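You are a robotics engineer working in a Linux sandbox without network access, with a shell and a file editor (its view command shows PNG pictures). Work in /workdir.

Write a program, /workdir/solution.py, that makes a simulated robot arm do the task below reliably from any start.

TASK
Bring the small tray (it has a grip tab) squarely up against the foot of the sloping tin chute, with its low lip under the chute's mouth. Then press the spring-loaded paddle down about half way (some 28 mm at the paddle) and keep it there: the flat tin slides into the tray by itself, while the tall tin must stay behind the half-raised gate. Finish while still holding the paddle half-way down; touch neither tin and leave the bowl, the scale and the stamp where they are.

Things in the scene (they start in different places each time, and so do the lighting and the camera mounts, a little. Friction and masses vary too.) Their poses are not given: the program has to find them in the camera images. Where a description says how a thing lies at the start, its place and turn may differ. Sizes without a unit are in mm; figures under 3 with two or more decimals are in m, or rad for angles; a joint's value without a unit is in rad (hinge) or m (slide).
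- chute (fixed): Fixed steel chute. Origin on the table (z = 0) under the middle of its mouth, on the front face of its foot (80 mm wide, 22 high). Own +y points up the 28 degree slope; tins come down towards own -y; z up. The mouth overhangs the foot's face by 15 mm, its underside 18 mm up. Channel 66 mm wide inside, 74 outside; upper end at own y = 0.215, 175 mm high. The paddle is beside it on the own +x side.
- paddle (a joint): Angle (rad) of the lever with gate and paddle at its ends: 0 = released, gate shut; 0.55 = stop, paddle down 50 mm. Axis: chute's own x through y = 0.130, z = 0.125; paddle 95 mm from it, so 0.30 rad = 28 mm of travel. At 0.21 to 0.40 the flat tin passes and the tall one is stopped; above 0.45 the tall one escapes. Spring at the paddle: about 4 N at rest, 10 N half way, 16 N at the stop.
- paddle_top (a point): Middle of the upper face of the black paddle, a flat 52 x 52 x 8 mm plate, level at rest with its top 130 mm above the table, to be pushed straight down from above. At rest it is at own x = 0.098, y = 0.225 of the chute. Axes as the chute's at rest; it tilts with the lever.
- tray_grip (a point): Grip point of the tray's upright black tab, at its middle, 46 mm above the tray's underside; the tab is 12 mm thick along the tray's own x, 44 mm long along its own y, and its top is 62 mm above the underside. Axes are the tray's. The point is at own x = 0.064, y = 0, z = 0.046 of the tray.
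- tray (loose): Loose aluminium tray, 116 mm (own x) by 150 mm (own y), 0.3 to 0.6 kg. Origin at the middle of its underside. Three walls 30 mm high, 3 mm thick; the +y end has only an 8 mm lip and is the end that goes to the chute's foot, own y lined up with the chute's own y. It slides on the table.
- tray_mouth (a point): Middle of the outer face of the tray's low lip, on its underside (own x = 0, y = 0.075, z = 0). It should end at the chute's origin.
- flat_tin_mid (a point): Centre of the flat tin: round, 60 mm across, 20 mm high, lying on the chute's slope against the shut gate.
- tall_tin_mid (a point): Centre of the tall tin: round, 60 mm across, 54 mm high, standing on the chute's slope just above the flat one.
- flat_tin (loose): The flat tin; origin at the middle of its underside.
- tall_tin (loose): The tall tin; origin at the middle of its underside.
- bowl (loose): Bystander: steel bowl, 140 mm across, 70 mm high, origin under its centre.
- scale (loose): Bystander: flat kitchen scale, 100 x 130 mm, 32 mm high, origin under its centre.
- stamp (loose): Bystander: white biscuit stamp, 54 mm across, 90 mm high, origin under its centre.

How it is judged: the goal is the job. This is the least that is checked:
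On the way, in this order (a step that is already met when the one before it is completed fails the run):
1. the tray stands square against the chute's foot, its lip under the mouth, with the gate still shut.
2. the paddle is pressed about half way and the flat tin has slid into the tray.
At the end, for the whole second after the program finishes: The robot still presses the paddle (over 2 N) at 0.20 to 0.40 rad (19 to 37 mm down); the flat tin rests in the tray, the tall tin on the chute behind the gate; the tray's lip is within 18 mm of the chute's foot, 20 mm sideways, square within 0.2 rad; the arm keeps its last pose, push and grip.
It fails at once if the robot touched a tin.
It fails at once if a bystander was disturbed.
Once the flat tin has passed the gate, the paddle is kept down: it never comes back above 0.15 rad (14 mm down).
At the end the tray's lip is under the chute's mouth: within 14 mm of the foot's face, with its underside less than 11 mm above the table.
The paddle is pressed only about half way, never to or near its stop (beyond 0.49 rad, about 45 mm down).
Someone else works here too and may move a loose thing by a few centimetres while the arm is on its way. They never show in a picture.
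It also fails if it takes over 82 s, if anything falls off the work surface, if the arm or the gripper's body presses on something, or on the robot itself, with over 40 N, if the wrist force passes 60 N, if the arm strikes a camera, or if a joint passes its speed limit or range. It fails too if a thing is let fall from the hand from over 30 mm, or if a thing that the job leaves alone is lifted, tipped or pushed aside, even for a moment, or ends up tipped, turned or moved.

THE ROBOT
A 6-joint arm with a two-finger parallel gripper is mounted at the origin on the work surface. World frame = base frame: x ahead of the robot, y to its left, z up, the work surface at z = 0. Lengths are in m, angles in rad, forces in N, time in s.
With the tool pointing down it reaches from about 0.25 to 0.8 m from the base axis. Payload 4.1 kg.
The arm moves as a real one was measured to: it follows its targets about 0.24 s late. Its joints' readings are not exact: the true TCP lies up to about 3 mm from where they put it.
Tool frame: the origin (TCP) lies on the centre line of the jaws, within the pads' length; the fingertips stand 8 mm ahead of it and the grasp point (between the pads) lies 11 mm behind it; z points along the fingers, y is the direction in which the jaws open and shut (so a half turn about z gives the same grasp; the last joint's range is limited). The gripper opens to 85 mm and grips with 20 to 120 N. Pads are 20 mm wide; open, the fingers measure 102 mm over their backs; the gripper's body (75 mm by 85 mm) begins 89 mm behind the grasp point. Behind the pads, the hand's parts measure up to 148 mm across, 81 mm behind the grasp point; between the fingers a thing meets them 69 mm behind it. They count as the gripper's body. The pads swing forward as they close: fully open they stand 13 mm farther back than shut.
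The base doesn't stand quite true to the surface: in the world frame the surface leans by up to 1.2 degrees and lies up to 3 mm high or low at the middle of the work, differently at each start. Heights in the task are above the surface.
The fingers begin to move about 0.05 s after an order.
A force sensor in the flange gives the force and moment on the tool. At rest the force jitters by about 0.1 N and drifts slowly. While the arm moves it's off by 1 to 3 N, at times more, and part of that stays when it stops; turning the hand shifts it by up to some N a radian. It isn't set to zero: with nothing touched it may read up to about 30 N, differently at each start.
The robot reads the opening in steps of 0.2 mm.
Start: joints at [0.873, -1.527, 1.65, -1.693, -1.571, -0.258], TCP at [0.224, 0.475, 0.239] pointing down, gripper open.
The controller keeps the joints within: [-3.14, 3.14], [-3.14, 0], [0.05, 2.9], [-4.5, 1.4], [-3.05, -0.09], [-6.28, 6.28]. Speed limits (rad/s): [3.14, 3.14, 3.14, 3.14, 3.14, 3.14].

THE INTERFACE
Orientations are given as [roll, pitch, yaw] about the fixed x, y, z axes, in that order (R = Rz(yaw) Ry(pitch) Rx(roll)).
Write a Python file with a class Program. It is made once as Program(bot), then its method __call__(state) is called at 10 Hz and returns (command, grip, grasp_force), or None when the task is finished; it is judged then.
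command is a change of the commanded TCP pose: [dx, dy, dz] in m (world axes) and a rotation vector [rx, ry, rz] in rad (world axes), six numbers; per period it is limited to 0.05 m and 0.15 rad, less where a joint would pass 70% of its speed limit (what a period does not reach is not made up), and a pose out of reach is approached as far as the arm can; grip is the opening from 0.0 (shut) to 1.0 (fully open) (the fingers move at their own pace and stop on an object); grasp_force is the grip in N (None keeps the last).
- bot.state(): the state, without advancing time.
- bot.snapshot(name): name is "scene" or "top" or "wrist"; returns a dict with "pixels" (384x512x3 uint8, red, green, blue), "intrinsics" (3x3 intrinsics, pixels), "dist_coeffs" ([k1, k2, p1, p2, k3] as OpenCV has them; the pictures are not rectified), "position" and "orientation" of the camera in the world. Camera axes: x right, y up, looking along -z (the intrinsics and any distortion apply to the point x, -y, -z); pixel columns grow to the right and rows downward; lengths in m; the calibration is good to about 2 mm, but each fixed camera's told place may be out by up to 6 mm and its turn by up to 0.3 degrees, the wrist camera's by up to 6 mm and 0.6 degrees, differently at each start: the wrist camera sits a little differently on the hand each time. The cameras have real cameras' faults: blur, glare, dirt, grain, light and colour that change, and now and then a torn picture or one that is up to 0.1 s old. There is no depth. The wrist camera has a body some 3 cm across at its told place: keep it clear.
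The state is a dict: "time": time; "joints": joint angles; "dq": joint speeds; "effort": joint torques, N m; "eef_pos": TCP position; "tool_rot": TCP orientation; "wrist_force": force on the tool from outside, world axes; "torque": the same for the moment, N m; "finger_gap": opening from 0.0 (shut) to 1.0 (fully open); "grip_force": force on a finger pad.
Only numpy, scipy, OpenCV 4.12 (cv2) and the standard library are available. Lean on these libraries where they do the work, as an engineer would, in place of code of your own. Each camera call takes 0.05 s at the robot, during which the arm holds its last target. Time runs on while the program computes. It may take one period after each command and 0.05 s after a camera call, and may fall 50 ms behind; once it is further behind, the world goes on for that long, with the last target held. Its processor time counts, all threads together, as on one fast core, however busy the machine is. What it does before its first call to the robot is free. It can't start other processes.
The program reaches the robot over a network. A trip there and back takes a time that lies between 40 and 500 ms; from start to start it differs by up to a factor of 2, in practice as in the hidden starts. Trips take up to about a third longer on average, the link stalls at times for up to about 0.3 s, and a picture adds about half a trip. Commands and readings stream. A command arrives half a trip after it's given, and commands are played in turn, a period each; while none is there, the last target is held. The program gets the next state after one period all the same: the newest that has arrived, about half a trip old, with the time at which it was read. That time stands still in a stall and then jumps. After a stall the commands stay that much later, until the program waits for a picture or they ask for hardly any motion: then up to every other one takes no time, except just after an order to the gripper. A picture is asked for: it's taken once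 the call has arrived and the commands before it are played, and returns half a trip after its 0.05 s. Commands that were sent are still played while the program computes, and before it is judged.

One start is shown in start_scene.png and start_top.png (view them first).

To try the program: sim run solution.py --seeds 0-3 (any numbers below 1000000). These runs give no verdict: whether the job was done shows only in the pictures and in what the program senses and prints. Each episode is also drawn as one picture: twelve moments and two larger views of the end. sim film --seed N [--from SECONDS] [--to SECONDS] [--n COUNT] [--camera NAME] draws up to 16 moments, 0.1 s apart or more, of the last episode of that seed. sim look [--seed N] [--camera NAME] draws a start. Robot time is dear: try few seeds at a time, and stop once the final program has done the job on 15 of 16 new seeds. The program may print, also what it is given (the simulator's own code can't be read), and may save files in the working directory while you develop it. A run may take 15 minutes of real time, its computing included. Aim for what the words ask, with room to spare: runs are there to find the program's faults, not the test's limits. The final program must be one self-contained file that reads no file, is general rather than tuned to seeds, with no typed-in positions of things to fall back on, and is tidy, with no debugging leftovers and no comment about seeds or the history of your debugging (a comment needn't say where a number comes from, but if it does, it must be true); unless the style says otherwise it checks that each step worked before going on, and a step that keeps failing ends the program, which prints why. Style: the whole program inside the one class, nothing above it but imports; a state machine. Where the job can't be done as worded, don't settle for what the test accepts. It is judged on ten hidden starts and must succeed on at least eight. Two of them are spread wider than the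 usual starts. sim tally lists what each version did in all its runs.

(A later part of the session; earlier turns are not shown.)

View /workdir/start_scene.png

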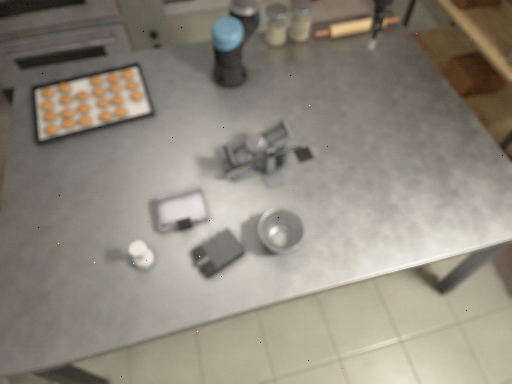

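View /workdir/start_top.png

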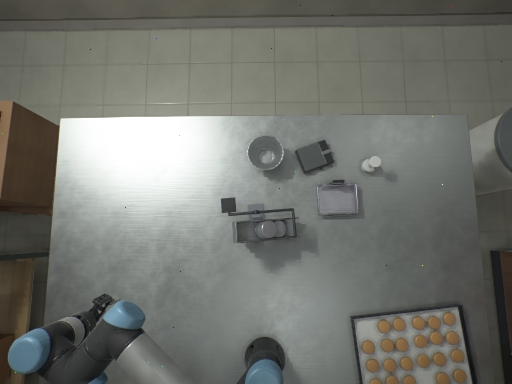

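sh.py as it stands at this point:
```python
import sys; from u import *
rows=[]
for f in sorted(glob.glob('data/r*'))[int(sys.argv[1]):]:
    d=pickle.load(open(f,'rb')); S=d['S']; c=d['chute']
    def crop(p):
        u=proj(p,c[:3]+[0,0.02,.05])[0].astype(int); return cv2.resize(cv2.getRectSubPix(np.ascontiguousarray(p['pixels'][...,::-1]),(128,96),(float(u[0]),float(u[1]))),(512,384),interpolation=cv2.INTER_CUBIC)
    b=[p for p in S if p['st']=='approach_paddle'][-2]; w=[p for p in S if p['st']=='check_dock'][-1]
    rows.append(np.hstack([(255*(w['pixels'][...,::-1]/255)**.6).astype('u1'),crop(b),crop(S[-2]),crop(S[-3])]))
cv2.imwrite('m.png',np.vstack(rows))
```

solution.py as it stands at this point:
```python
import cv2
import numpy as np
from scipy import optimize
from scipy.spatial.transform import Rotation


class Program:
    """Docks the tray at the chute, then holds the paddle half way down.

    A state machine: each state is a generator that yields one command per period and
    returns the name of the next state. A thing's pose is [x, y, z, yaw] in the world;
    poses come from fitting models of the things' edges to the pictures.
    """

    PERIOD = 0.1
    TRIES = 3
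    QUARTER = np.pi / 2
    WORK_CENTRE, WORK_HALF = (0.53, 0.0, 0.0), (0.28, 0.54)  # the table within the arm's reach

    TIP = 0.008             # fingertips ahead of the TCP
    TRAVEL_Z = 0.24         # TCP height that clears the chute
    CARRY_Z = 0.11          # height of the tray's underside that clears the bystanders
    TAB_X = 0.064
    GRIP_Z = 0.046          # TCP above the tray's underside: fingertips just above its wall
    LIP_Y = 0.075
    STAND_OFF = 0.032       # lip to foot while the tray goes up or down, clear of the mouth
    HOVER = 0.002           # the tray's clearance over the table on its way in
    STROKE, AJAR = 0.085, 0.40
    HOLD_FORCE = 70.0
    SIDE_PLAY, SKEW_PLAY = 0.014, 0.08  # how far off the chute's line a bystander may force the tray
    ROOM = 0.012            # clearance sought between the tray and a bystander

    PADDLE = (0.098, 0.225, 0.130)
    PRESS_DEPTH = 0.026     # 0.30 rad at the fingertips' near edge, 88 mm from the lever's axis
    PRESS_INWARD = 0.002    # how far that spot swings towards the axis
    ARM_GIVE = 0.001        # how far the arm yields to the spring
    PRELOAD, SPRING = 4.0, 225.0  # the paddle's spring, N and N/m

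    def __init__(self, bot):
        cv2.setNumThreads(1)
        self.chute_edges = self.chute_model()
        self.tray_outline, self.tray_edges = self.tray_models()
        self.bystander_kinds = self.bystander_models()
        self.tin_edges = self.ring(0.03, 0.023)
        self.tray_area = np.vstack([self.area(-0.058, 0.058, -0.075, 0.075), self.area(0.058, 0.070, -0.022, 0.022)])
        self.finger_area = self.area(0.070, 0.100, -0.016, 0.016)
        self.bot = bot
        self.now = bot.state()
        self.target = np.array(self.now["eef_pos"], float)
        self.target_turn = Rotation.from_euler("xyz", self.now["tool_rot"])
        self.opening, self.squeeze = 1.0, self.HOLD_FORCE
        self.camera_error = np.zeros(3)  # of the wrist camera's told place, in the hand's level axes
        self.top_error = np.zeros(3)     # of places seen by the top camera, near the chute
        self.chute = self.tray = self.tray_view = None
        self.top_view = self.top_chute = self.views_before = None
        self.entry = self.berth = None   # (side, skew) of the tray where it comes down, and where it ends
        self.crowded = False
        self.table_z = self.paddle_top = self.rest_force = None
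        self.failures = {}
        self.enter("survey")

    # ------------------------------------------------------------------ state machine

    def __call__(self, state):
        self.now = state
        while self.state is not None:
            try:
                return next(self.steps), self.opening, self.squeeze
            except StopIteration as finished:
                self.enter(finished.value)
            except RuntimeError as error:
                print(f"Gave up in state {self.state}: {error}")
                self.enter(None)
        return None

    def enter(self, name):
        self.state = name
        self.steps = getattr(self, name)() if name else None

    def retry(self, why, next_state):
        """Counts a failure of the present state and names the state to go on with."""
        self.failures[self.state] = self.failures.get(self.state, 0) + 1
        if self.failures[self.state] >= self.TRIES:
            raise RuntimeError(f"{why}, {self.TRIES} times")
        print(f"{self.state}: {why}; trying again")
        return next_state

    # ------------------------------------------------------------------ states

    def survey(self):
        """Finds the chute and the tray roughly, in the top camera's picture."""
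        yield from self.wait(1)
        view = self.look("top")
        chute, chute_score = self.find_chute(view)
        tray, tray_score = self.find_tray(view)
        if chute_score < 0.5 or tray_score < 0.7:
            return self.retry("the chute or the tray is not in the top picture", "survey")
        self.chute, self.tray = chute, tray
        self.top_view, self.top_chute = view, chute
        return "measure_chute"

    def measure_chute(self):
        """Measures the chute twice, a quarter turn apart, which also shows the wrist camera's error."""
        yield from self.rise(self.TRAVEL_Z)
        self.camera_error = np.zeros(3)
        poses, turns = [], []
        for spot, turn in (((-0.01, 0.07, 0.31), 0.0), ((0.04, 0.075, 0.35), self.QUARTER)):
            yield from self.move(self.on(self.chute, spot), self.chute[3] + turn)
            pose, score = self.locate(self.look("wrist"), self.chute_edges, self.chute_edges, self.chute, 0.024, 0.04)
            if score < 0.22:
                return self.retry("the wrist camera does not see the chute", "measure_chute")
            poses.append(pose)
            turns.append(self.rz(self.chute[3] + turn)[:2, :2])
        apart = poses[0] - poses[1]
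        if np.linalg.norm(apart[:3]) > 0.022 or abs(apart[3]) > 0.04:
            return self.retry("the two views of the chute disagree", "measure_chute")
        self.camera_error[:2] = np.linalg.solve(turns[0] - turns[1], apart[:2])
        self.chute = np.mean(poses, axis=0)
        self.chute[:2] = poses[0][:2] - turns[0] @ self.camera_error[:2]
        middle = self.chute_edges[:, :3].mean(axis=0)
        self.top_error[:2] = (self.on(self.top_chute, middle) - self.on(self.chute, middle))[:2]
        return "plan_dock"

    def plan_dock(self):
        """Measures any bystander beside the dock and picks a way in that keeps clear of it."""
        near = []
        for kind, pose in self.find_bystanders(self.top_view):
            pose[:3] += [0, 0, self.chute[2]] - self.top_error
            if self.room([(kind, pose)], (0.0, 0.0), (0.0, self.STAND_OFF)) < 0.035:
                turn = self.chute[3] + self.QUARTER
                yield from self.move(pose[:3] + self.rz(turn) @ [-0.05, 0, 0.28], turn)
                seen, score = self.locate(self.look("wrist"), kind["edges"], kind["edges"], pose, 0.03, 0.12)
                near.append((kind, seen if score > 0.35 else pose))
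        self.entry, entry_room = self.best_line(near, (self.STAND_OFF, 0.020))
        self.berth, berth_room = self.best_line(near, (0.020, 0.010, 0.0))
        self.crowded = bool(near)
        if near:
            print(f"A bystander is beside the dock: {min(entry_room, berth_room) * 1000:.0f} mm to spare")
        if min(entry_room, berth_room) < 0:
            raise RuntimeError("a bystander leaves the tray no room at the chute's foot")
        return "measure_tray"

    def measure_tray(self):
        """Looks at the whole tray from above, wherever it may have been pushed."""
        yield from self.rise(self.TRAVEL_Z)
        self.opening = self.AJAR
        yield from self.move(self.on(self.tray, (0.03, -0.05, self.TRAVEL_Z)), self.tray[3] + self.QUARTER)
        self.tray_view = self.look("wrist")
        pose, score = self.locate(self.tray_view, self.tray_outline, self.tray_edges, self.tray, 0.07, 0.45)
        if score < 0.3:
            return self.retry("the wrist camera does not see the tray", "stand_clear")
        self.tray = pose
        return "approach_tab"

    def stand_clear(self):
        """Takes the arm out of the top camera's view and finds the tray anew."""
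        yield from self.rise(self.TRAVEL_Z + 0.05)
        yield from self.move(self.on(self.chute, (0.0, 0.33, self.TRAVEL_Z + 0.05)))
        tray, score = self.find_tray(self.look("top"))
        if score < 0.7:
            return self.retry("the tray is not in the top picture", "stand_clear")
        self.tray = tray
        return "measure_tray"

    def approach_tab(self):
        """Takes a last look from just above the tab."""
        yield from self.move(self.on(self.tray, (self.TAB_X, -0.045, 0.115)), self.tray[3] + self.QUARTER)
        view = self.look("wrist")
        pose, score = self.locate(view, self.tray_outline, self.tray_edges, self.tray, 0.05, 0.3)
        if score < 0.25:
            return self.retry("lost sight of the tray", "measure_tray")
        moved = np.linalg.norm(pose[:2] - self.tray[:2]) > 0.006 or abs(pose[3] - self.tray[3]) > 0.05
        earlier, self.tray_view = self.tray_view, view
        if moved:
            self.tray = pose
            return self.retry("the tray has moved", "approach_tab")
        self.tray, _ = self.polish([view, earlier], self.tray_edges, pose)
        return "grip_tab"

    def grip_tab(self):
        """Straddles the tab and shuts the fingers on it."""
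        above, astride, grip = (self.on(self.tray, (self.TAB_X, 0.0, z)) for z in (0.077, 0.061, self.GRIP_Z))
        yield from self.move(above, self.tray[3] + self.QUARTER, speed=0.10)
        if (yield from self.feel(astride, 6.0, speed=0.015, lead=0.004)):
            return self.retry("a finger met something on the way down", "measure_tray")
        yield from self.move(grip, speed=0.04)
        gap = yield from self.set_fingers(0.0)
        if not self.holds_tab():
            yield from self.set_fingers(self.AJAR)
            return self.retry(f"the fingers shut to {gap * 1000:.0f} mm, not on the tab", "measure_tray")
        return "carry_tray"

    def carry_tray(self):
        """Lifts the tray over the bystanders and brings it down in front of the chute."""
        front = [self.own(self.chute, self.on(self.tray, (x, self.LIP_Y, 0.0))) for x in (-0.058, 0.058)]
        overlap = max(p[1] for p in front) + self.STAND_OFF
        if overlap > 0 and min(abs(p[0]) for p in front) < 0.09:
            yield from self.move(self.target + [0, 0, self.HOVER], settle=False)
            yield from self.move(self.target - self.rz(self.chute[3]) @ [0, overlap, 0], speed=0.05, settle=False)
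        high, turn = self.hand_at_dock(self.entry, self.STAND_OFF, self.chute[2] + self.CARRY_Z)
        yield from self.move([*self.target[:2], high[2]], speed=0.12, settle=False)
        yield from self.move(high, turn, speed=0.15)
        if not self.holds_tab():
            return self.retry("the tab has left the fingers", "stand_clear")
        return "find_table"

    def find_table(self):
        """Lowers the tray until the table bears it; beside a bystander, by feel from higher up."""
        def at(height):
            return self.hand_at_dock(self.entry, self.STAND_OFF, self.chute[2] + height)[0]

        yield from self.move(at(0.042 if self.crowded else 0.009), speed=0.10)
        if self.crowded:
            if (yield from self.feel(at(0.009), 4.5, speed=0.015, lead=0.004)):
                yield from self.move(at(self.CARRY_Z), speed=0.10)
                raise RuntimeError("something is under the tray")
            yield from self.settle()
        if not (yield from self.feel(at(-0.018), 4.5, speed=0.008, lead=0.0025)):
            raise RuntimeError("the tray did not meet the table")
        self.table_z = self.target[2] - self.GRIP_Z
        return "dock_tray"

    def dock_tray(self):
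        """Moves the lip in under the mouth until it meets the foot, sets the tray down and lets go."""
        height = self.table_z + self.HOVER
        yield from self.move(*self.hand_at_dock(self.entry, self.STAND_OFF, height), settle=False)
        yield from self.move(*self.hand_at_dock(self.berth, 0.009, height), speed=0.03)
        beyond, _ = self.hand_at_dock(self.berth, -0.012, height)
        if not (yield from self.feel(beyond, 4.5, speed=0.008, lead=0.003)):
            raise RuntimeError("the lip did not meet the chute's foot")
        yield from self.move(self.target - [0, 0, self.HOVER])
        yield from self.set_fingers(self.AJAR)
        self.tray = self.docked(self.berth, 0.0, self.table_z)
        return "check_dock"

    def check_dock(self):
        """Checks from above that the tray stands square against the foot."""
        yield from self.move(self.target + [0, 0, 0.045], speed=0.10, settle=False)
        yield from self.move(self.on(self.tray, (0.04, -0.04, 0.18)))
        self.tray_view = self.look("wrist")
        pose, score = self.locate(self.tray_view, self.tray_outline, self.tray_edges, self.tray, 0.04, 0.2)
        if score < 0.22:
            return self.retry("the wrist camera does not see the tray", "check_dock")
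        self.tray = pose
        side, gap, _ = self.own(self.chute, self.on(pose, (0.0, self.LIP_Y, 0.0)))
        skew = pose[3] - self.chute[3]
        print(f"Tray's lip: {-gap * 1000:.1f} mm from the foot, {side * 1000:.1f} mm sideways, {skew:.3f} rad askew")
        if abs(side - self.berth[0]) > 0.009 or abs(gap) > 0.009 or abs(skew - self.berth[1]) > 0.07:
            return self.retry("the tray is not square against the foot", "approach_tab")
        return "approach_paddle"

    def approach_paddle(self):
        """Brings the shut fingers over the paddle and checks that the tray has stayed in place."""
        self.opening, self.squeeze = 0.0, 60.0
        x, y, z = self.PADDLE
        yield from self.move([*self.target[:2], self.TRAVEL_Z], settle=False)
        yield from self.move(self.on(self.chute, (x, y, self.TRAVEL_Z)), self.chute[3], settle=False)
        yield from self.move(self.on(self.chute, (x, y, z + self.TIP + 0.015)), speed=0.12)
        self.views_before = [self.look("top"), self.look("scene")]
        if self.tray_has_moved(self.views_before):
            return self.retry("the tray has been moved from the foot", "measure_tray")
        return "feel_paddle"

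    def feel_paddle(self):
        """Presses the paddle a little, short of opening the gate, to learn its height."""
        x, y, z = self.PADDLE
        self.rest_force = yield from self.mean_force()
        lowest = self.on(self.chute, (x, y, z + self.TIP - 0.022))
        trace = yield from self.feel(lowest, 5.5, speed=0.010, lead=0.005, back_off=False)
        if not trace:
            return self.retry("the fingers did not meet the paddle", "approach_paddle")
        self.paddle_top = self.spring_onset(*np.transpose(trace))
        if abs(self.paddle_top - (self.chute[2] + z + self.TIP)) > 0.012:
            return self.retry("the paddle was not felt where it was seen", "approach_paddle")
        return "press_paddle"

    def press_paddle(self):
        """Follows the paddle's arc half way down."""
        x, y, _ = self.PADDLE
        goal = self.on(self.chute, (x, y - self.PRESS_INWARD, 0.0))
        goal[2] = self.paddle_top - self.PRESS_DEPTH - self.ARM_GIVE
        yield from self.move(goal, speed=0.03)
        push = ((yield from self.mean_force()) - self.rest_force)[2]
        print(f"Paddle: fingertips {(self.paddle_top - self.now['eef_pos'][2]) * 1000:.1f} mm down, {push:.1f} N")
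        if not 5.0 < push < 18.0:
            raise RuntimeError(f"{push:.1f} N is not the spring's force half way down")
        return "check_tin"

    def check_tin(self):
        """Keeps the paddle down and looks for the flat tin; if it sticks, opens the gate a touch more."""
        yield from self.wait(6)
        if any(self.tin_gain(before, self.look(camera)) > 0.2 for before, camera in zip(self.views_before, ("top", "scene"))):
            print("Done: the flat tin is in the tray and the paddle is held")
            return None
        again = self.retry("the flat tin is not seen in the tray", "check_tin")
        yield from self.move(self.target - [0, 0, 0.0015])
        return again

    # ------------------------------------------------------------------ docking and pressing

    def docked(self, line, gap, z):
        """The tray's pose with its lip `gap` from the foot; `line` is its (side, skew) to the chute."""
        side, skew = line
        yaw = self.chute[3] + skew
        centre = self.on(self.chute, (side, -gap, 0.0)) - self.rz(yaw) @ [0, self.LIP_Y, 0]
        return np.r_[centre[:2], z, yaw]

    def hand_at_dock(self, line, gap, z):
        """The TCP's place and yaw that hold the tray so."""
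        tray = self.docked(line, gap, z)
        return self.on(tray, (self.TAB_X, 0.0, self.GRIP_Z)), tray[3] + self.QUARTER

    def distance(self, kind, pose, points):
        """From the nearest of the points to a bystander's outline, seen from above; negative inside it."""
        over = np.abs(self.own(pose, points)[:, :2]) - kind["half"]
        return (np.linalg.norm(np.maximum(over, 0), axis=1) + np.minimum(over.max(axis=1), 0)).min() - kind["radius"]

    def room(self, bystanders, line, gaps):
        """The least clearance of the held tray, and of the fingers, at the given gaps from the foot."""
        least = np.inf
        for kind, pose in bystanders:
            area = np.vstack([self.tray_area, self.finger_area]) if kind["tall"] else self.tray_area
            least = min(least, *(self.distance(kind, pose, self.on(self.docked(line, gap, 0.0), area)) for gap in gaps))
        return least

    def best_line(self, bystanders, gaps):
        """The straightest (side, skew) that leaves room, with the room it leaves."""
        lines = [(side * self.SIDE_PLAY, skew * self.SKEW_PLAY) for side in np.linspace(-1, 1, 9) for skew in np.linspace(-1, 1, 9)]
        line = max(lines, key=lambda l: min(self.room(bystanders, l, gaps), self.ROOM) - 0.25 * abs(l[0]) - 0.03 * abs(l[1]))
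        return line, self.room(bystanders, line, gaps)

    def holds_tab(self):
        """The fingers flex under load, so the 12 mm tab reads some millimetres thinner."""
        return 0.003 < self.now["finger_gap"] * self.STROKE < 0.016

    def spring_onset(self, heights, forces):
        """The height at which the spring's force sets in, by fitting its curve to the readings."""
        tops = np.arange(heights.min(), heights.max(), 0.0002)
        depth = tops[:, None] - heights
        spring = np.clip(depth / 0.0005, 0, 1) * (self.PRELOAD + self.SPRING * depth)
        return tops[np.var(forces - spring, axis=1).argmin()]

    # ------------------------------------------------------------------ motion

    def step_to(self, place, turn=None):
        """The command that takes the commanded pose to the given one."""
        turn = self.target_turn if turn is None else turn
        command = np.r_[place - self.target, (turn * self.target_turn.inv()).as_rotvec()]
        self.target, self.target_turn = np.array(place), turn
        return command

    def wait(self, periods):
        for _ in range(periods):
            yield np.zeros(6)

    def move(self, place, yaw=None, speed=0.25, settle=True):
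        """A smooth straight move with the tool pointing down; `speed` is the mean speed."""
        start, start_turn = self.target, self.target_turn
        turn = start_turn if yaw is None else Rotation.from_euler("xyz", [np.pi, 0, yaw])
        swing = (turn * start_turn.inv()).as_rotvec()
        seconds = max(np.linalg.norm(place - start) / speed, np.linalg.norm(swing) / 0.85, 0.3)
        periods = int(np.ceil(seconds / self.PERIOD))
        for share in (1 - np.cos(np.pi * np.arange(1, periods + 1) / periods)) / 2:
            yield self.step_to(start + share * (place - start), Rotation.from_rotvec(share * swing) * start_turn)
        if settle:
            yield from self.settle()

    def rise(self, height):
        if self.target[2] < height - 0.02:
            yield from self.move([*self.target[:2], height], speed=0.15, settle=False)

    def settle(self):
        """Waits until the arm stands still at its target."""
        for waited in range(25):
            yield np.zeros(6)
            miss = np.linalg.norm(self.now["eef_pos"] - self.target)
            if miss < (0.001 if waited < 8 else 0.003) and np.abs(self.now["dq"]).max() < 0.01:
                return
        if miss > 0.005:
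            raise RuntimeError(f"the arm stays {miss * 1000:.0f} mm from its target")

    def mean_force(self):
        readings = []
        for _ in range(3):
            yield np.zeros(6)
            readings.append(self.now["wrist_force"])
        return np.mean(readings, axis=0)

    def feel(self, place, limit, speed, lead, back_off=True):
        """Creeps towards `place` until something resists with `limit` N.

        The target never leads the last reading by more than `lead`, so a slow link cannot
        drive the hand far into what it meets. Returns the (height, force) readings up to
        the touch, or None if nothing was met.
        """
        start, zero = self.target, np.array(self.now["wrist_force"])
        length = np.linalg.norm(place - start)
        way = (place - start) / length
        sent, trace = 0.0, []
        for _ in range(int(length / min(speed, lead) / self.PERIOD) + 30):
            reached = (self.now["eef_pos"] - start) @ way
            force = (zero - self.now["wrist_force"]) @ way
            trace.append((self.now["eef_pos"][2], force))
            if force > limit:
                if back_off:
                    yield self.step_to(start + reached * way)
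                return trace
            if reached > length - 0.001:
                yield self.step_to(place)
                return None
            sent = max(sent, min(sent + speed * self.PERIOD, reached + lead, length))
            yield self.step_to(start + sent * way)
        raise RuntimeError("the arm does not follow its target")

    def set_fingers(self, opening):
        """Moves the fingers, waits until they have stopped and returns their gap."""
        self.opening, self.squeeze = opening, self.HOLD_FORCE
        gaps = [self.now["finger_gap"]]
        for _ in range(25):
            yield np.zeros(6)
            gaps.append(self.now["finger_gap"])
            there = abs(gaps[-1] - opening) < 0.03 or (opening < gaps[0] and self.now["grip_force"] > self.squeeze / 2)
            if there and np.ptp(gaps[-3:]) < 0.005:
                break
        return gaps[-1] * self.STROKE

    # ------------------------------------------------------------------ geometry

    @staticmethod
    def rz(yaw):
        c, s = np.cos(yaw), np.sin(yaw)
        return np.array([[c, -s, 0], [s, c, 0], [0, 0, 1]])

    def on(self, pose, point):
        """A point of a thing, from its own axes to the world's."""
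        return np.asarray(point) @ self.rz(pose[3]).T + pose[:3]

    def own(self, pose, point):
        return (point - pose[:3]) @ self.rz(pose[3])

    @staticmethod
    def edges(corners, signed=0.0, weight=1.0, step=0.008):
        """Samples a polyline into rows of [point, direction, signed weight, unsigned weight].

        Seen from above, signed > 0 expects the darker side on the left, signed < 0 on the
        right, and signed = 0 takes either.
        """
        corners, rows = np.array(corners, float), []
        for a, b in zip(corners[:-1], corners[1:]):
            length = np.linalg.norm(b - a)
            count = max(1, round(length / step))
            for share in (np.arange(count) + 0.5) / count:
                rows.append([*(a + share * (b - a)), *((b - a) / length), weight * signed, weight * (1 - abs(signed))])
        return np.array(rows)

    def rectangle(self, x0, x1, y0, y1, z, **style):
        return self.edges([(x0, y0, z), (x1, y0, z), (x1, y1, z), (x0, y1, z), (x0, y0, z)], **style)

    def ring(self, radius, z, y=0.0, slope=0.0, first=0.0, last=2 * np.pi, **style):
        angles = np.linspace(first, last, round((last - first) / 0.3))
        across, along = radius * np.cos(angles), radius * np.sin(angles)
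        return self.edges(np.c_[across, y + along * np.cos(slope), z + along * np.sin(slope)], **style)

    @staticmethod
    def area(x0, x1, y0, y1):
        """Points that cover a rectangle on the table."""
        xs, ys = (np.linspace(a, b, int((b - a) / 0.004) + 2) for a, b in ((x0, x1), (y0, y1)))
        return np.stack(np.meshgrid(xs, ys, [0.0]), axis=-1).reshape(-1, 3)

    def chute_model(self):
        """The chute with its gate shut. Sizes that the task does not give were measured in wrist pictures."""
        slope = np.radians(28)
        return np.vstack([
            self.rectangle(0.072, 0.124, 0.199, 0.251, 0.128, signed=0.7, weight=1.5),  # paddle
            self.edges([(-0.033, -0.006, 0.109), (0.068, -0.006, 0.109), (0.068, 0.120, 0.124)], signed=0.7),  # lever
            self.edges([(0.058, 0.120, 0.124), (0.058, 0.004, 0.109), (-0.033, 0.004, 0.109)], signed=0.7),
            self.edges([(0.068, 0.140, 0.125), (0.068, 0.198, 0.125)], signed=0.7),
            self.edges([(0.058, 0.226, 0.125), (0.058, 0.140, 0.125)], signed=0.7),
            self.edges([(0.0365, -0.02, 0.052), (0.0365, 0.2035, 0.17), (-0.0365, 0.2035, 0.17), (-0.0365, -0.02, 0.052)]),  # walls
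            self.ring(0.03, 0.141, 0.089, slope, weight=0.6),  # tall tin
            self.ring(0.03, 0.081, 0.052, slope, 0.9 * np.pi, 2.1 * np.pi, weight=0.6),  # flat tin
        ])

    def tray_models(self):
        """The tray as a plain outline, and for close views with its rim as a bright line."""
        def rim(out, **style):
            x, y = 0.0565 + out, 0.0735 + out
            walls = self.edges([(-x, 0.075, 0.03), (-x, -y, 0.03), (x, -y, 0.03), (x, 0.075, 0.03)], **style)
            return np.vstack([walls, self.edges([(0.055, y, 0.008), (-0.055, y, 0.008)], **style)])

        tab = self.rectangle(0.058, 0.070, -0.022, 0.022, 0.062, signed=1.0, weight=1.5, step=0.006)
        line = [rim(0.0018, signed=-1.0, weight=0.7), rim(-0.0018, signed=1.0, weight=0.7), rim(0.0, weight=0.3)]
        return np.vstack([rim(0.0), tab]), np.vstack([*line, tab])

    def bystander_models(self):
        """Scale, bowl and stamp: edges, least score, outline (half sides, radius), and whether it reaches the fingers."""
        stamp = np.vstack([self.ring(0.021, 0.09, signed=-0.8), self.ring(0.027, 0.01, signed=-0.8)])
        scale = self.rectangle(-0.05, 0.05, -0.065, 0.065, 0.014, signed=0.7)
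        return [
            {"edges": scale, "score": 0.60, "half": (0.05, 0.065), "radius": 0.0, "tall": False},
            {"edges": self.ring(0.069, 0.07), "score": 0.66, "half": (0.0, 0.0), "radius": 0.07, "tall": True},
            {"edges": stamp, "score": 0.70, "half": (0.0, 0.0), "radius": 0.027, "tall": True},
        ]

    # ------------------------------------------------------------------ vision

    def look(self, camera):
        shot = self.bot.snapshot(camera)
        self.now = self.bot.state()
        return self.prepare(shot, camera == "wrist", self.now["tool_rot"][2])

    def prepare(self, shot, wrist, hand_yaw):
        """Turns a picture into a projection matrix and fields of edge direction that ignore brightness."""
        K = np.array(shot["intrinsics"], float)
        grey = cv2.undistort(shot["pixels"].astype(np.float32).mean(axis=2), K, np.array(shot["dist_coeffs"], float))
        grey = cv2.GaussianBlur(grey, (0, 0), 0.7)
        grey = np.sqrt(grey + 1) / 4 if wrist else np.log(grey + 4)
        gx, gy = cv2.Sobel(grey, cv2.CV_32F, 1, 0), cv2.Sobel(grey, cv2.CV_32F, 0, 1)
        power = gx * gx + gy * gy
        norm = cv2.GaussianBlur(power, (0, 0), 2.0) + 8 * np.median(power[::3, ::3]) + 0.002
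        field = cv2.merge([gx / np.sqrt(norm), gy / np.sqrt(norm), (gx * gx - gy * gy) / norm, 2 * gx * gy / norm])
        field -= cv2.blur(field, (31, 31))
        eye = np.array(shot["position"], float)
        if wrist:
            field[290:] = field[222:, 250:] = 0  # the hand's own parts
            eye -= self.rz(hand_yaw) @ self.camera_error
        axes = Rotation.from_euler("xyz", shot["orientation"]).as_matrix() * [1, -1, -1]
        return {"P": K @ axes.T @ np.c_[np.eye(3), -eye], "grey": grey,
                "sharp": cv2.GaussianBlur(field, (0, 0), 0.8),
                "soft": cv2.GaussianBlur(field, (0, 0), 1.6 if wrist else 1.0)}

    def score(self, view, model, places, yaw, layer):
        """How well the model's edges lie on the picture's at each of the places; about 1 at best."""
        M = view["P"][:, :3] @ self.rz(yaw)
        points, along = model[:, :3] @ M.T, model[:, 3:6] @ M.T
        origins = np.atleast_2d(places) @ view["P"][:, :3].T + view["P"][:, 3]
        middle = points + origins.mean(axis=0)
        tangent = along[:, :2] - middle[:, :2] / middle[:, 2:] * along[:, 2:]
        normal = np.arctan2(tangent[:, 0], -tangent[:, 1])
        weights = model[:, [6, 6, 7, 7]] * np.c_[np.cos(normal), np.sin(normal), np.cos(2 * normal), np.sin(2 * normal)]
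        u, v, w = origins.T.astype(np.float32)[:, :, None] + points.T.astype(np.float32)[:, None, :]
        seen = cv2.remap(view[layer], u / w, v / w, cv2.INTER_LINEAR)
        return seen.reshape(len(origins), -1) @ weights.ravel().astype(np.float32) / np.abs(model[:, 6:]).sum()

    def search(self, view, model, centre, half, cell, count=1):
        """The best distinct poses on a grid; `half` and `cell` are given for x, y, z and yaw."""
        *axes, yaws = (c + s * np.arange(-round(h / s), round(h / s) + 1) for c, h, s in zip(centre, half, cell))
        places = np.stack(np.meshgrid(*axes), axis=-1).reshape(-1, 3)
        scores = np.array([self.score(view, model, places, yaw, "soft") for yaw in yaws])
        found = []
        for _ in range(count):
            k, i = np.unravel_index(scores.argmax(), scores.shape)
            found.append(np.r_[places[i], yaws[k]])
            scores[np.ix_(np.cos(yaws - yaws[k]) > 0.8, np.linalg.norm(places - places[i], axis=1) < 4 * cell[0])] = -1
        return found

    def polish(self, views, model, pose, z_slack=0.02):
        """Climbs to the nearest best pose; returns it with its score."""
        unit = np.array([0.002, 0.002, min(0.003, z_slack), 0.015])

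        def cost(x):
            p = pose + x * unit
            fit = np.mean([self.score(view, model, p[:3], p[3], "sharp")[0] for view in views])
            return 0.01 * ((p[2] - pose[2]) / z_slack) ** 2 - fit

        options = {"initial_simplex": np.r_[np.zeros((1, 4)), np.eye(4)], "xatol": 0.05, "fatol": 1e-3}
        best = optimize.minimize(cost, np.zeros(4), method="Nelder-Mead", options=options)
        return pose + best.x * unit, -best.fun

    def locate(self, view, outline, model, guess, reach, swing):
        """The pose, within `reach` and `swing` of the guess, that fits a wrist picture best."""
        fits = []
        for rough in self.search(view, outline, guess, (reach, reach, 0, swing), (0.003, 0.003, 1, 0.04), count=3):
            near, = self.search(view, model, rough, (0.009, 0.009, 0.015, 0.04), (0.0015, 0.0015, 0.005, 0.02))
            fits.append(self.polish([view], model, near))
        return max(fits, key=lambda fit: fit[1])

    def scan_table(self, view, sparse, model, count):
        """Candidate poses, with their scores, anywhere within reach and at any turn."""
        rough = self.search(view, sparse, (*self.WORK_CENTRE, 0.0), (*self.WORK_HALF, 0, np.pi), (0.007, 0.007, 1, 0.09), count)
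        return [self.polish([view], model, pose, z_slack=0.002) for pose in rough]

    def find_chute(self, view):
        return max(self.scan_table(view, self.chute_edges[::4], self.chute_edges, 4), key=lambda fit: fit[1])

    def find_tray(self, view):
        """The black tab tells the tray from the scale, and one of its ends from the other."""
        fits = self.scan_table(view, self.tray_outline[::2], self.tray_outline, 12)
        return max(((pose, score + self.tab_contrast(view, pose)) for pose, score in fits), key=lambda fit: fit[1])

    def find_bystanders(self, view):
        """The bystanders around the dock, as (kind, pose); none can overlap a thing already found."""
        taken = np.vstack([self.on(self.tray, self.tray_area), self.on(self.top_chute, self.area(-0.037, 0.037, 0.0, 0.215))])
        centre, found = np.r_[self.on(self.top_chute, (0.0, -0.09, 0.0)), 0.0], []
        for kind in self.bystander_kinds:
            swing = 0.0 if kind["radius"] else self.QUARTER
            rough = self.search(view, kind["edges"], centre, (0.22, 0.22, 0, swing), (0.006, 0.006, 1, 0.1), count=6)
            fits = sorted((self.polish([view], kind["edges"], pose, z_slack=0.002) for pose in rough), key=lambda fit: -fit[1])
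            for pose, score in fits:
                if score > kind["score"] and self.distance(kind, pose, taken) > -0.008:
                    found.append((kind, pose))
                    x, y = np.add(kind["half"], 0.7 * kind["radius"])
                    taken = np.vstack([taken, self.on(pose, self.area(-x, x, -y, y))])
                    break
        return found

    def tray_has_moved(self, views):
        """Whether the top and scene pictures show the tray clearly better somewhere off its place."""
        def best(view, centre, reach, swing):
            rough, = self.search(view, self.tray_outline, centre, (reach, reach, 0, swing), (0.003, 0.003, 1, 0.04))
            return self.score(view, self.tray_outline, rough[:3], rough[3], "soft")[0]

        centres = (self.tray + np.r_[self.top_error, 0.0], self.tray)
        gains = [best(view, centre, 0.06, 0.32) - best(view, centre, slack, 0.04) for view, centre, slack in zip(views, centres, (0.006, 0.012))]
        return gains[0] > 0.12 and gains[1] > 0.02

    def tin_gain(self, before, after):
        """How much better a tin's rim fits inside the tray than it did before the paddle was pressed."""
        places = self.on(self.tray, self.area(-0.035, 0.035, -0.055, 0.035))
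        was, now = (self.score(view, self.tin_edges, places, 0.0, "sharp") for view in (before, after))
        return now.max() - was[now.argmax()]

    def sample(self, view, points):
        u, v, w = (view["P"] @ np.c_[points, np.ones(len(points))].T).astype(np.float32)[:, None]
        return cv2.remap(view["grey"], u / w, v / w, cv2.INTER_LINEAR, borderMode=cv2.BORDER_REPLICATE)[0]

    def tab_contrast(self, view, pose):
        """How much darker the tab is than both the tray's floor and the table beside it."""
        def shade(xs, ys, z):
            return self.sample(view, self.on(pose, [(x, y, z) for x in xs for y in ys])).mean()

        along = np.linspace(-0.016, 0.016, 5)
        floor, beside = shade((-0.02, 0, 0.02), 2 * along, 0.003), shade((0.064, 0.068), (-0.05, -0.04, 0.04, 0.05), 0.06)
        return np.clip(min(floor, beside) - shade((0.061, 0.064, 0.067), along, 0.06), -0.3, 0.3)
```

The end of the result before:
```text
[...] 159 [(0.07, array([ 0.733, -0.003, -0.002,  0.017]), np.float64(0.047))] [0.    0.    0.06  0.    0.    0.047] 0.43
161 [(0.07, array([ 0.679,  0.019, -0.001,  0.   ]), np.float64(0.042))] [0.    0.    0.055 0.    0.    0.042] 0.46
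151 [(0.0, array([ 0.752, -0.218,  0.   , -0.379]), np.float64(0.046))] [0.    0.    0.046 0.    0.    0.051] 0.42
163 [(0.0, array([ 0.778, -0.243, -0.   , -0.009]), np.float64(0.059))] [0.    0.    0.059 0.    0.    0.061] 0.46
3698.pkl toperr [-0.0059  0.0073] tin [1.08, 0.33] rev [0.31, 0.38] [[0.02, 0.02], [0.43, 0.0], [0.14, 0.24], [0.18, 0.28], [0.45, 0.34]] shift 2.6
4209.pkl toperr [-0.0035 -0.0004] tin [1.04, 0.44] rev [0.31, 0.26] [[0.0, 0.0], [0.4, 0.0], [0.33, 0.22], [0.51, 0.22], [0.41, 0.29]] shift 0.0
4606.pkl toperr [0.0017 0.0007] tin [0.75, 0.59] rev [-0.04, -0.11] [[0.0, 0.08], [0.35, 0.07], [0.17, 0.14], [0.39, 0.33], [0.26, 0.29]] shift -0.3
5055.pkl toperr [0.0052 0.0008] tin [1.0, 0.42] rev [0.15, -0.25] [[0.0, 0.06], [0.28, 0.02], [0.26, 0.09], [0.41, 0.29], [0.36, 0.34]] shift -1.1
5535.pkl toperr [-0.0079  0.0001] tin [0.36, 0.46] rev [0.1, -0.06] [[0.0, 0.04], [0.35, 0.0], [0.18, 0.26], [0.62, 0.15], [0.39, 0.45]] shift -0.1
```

```bash
cd /workdir; python3 - <<'E'
s=open('solution.py').read()
def rep(a,b):
    global s
    assert s.count(a)==1,a
    s=s.replace(a,b)
def between(a,b,new):
    global s
    i=s.index(a); j=s.index(b,i); s=s[:i]+new+s[j:]
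rep("SIDE_PLAY, SKEW_PLAY = 0.014, 0.08","SIDE_PLAY, SKEW_PLAY = 0.012, 0.08")
rep("ROOM = 0.012 ","ROOM = 0.010 ")
rep('''        self.entry = self.berth = None   # (side, skew) of the tray where it comes down, and where it ends
        self.crowded = False
''','''        self.line = (0.0, 0.0)           # the tray's (side, skew) to the chute on its way in
        self.crowded = self.dock_doubted = False
''')
rep("self.room([(kind, pose)], (0.0, 0.0), (0.0, self.STAND_OFF)) < 0.035","self.room([(kind, pose)], (0.0, 0.0)) < 0.03")
between('''        self.entry, entry_room''','''        return "measure_tray"''','''        if near:
            self.crowded, self.line = True, self.best_line(near)
            room = self.room(near, self.line)
            print(f"Bystander beside the dock: {room * 1000:.0f} mm to spare at {self.line[0] * 1000:.0f} mm sideways, {self.line[1]:.2f} rad")
            if room < 0:
                raise RuntimeError("a bystander leaves the tray no room at the chute's foot")
''')
rep('''not on the tab", "measure_tray")
''','''not on the tab", "measure_tray")
        if self.tray_is_elsewhere(self.look("wrist"), self.tray, slack=0.006, reach=0.036, swing=0.08):
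            yield from self.set_fingers(self.AJAR)
            return self.retry("the fingers are off the tab's middle", "measure_tray")
''')
s=s.replace("self.hand_at_dock(self.entry, ","self.hand_at_dock(").replace("self.hand_at_dock(self.berth, ","self.hand_at_dock(")
rep("self.hand_at_dock(0.009, height), speed=0.03","self.hand_at_dock(0.024 if self.crowded else 0.009, height), speed=0.03")
rep('''        self.tray = self.docked(self.berth, 0.0, self.table_z)
''','''        yield from self.move(self.target + [0, 0, 0.045], speed=0.10, settle=False)
        self.tray = self.docked(self.line, 0.0, self.table_z)
''')
rep('''        yield from self.move(self.target + [0, 0, 0.045], speed=0.10, settle=False)
        yield from self.move(self.on(self.tray, (0.04, -0.04, 0.18)))
''','''        self.opening = self.AJAR
        yield from self.move(self.on(self.tray, (0.04, -0.04, 0.19)), self.tray[3] + self.QUARTER)
''')
rep("self.tray, 0.04, 0.2)","self.tray, 0.05, 0.3)")
rep("if abs(side - self.berth[0]) > 0.009 or abs(gap) > 0.009 or abs(skew - self.berth[1]) > 0.07:","if abs(side - self.line[0]) > 0.009 or abs(gap) > 0.009 or abs(skew - self.line[1]) > 0.07:")
rep('''        yield from self.move([*self.target[:2], self.TRAVEL_Z], settle=False)
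''','''        yield from self.rise(self.TRAVEL_Z)
''')
between('''        if self.tray_has_moved''','''        return "feel_paddle"''','''        expected = self.tray + np.r_[self.top_error, 0.0]
        if not self.dock_doubted and self.tray_is_elsewhere(self.views_before[0], expected, slack=0.006, reach=0.06, swing=0.32):
            self.dock_doubted = True  # the arm can hide part of the tray, so the wrist camera has the last word
            yield from self.rise(self.TRAVEL_Z + 0.02)
            return self.retry("the tray seems to have left the foot", "check_dock")
''')
rep('''        if any(self.tin_gain(before, self.look(camera)) > 0.2 for before, camera in zip(self.views_before, ("top", "scene"))):
''','''        views = [self.look("top"), self.look("scene")]
        if sum(map(self.tin_gain, self.views_before, views)) > 0.4:
''')
rep('''    def hand_at_dock(self, line, gap, z):
        """The TCP's place and yaw that hold the tray so."""
        tray = self.docked(line, gap, z)''','''    def hand_at_dock(self, gap, z):
        """The TCP's place and yaw that hold the tray on its line."""
        tray = self.docked(self.line, gap, z)''')
between('''    def room(self''','''    def holds_tab''','''    def room(self, bystanders, line):
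        """The least clearance of the held tray, and of the fingers, on the way in along a line."""
        least = np.inf
        for kind, pose in bystanders:
            area = np.vstack([self.tray_area, self.finger_area]) if kind["tall"] else self.tray_area
            swept = np.vstack([self.on(self.docked(line, gap, 0.0), area) for gap in (0.0, self.STAND_OFF)])
            least = min(least, self.distance(kind, pose, swept))
        return least

    def best_line(self, bystanders):
        """The straightest (side, skew) that leaves room."""
        def merit(line):
            return min(self.room(bystanders, line), self.ROOM) - 0.25 * abs(line[0]) - 0.03 * abs(line[1])

        shares = np.linspace(-1, 1, 9)
        return max(((a * self.SIDE_PLAY, b * self.SKEW_PLAY) for a in shares for b in shares), key=merit)

''')
between('''    def tray_has_moved''','''    def tin_gain''','''    def tray_is_elsewhere(self, view, expected, slack, reach, swing):
        """Whether the tray fits clearly better somewhere within `reach` than within `slack` of its expected pose."""
        def best(reach, swing):
            pose, = self.search(view, self.tray_outline, expected, (reach, reach, 0, swing), (0.003, 0.003, 1, 0.04))
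            return self.score(view, self.tray_outline, pose[:3], pose[3], "soft")[0]

        return best(reach, swing) - best(slack, 0.04) > 0.12

''')
open('solution.py','w').write(s)
w=open('wrap.txt').read().replace("s.grip_z","s.table_z")
w+='''    def tray_is_elsewhere(s,view,e,slack,reach,swing):
        def best(reach, swing):
            pose, = s.search(view, s.tray_outline, e, (reach, reach, 0, swing), (0.003, 0.003, 1, 0.04))
            return round(float(s.score(view, s.tray_outline, pose[:3], pose[3], "soft")[0]),2)
        print('   else',best(slack,.04),best(reach,swing)); return Base.tray_is_elsewhere(s,view,e,slack,reach,swing)
'''
open('wrap.txt','w').write(w)
E
cat solution.py wrap.txt > dev.py; for s in 9 114 18 116; do sim run dev.py --seeds $s; done; python3 sh.py -4; sim tally | tail -3
```

View /workdir/m.png

```text
seed 9: ran (51.2 s, 3.73 s of it while the program computed)
  peaks (forces smoothed over 0.04 s; joint_speed as a share of its limit): {'wrist_N': 15.07, 'joint_speed': 0.55}; upsets: ['tray was moved 22 mm at 14.1 s']
  printed:
    0.0 -> survey
    0.3 -> measure_chute
       fit [ 0.5961 -0.0737  0.0023  0.1093] 0.77
       fit [ 0.5973 -0.067   0.0025  0.1121] 0.81
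    8.7 -> plan_dock
       fit [ 0.7268 -0.1989  0.0331 -0.3084] 0.74
    Bystander beside the dock: 12 mm to spare at -12 mm sideways, -0.08 rad
    11.2 -> measure_tray
       fit [ 0.4537 -0.2801  0.0052  0.264 ] 0.87
    13.3 -> approach_tab
       fit [ 0.4349 -0.292   0.0058  0.2644] 0.84
    approach_tab: the tray has moved; trying again
    15.1 -> approach_tab
       fit [ 0.4348 -0.2921  0.0059  0.2657] 0.82
    16.3 -> grip_tab
       else 0.18 0.18
    21.7 -> carry_tray
    24.5 -> find_table
    31.1 -> dock_tray
    37.7 -> check_dock
       fit [ 0.583  -0.15    0.0021  0.0447] 0.69
    Tray's lip: 3.7 mm from the foot, -14.2 mm sideways, -0.066 rad askew
    39.3 -> approach_paddle
       else 0.64 0.64
    43.6 -> feel_paddle
    46.2 -> press_paddle
    Paddle: fingertips 25.7 mm down, 12.3 N
    48.2 -> check_tin
    Done: the flat tin is in the tray and the paddle is held
    49.2 -> None
    log 17992173061 chute [ 0.5934 -0.0698  0.0024  0.1107] e [ 0.0023 -0.0042  0.    ] gz 0.0037252007677078813
seed 9 drawn, picture: /workdir/pics/film_12_9.png
1 run
seed 114: ran (73.04 s, 3.12 s of it while the program computed)
  peaks (forces smoothed over 0.04 s; joint_speed as a share of its limit): {'wrist_N': 21.5, 'joint_speed': 0.54}
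  printed:
    0.0 -> survey
    0.2 -> measure_chute
       fit [ 0.6247 -0.124  -0.0017  0.0878] 0.79
       fit [ 0.6255 -0.124  -0.0025  0.0913] 0.77
    8.3 -> plan_dock
       fit [ 0.7406 -0.2219  0.0084  0.1025] 0.73
    Bystander beside the dock: 2 mm to spare at -12 mm sideways, -0.08 rad
    10.7 -> measure_tray
       fit [ 0.5086 -0.3465 -0.003  -0.2653] 0.81
    12.7 -> approach_tab
       fit [ 0.5085 -0.3475 -0.0026 -0.2667] 0.76
    14.5 -> grip_tab
       else 0.18 0.18
    19.5 -> carry_tray
    22.2 -> find_table
    29.0 -> dock_tray
    35.3 -> check_dock
       fit [ 0.5944 -0.1916 -0.0168  0.0145] 0.3
    Tray's lip: -9.7 mm from the foot, -31.0 mm sideways, -0.075 rad askew
    check_dock: the tray is not square against the foot; trying again
    36.7 -> approach_tab
       fit [ 0.6127 -0.2034 -0.005   0.0197] 0.41
    approach_tab: the tray has moved; trying again
    38.2 -> approach_tab
       fit [ 6.142e-01 -2.022e-01 -5.000e-04  2.770e-02] 0.41
    39.5 -> grip_tab
       else 0.12 0.2
    45.0 -> carry_tray
    47.8 -> find_table
    54.5 -> dock_tray
    60.6 -> check_dock
       fit [ 0.6137 -0.2022 -0.0032  0.0295] 0.55
    Tray's lip: 2.4 mm from the foot, -13.9 mm sideways, -0.060 rad askew
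    62.0 -> approach_paddle
       else 0.65 0.65
    66.0 -> feel_paddle
    68.1 -> press_paddle
    Paddle: fingertips 25.6 mm down, 12.3 N
    70.1 -> check_tin
    Done: the flat tin is in the tray and the paddle is held
    71.1 -> None
    log 17992173575 chute [ 0.6251 -0.1235 -0.0021  0.0896] e [-0.0004 -0.0004  0.    ] gz -0.001304375634784305
seed 114 drawn, picture: /workdir/pics/film_13_114.png
1 run
seed 18: ran (46.28 s, 3.63 s of it while the program computed)
  peaks (forces smoothed over 0.04 s; joint_speed as a share of its limit): {'wrist_N': 15.2, 'joint_speed': 0.54}; upsets: ['tray was moved 35 mm at 12.0 s']
  printed:
    0.0 -> survey
    0.3 -> measure_chute
       fit [ 0.564  -0.056   0.0101 -0.1637] 0.49
       fit [ 0.5678 -0.0597  0.0073 -0.1634] 0.57
    8.7 -> plan_dock
    8.7 -> measure_tray
       fit [ 0.4436 -0.1529  0.0031  0.3089] 0.65
    11.2 -> approach_tab
       fit [ 0.4738 -0.1364  0.0024  0.3098] 0.64
    approach_tab: the tray has moved; trying again
    13.1 -> approach_tab
       fit [ 0.4742 -0.1361  0.0031  0.3068] 0.6
    14.5 -> grip_tab
       else 0.19 0.19
    19.8 -> carry_tray
    23.2 -> find_table
    27.3 -> dock_tray
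    32.6 -> check_dock
       fit [ 0.5568 -0.1294  0.0049 -0.1607] 0.62
    Tray's lip: -0.8 mm from the foot, 0.9 mm sideways, 0.003 rad askew
    34.2 -> approach_paddle
       else 0.69 0.69
    38.5 -> feel_paddle
    41.3 -> press_paddle
    Paddle: fingertips 25.5 mm down, 12.0 N
    43.2 -> check_tin
    Done: the flat tin is in the tray and the paddle is held
    44.3 -> None
    log 17992174192 chute [ 0.5678 -0.056   0.0087 -0.1636] e [-0.0037 -0.0006  0.    ] gz 0.004339689471095309
seed 18 drawn, picture: /workdir/pics/film_14_18.png
1 run
seed 116: ran (48.49 s, 2.73 s of it while the program computed)
  peaks (forces smoothed over 0.04 s; joint_speed as a share of its limit): {'wrist_N': 12.93, 'joint_speed': 0.54}
  printed:
    0.0 -> survey
    0.2 -> measure_chute
       fit [0.572  0.1112 0.0049 0.174 ] 0.88
       fit [0.5625 0.114  0.003  0.1785] 0.92
    7.6 -> plan_dock
       fit [ 0.7591 -0.005  -0.0117 -0.0763] 1.13
    Bystander beside the dock: 10 mm to spare at -6 mm sideways, 0.00 rad
    10.2 -> measure_tray
       fit [ 5.162e-01 -2.292e-01  5.000e-04  3.437e-01] 0.87
    12.3 -> approach_tab
       fit [ 5.163e-01 -2.298e-01  5.000e-04  3.445e-01] 0.8
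    14.0 -> grip_tab
       else 0.25 0.25
    19.0 -> carry_tray
    22.2 -> find_table
    29.1 -> dock_tray
    35.7 -> check_dock
       fit [0.5734 0.0325 0.0012 0.1733] 0.7
    Tray's lip: 0.5 mm from the foot, -5.6 mm sideways, -0.003 rad askew
    37.1 -> approach_paddle
       else 0.73 0.73
    41.4 -> feel_paddle
    43.6 -> press_paddle
    Paddle: fingertips 25.6 mm down, 11.7 N
    45.6 -> check_tin
    Done: the flat tin is in the tray and the paddle is held
    46.6 -> None
    log 17992174641 chute [0.5659 0.1078 0.004  0.1762] e [0.0066 0.0022 0.    ] gz 0.0020921032039359216
seed 116 drawn, picture: /workdir/pics/film_15_116.png
1 run
version 5, dev.py: 5 runs, on seeds 1,5,9,11,13; peak wrist force 41 N, highest fall 6 mm, largest shift of a thing to be left alone 2 mm
version 6, dev.py: 4 runs, on seeds 9,18,114,116; peak wrist force 22 N, highest fall 6 mm, largest shift of a thing to be left alone 3 mm
The program as it stands hasn't run.
```

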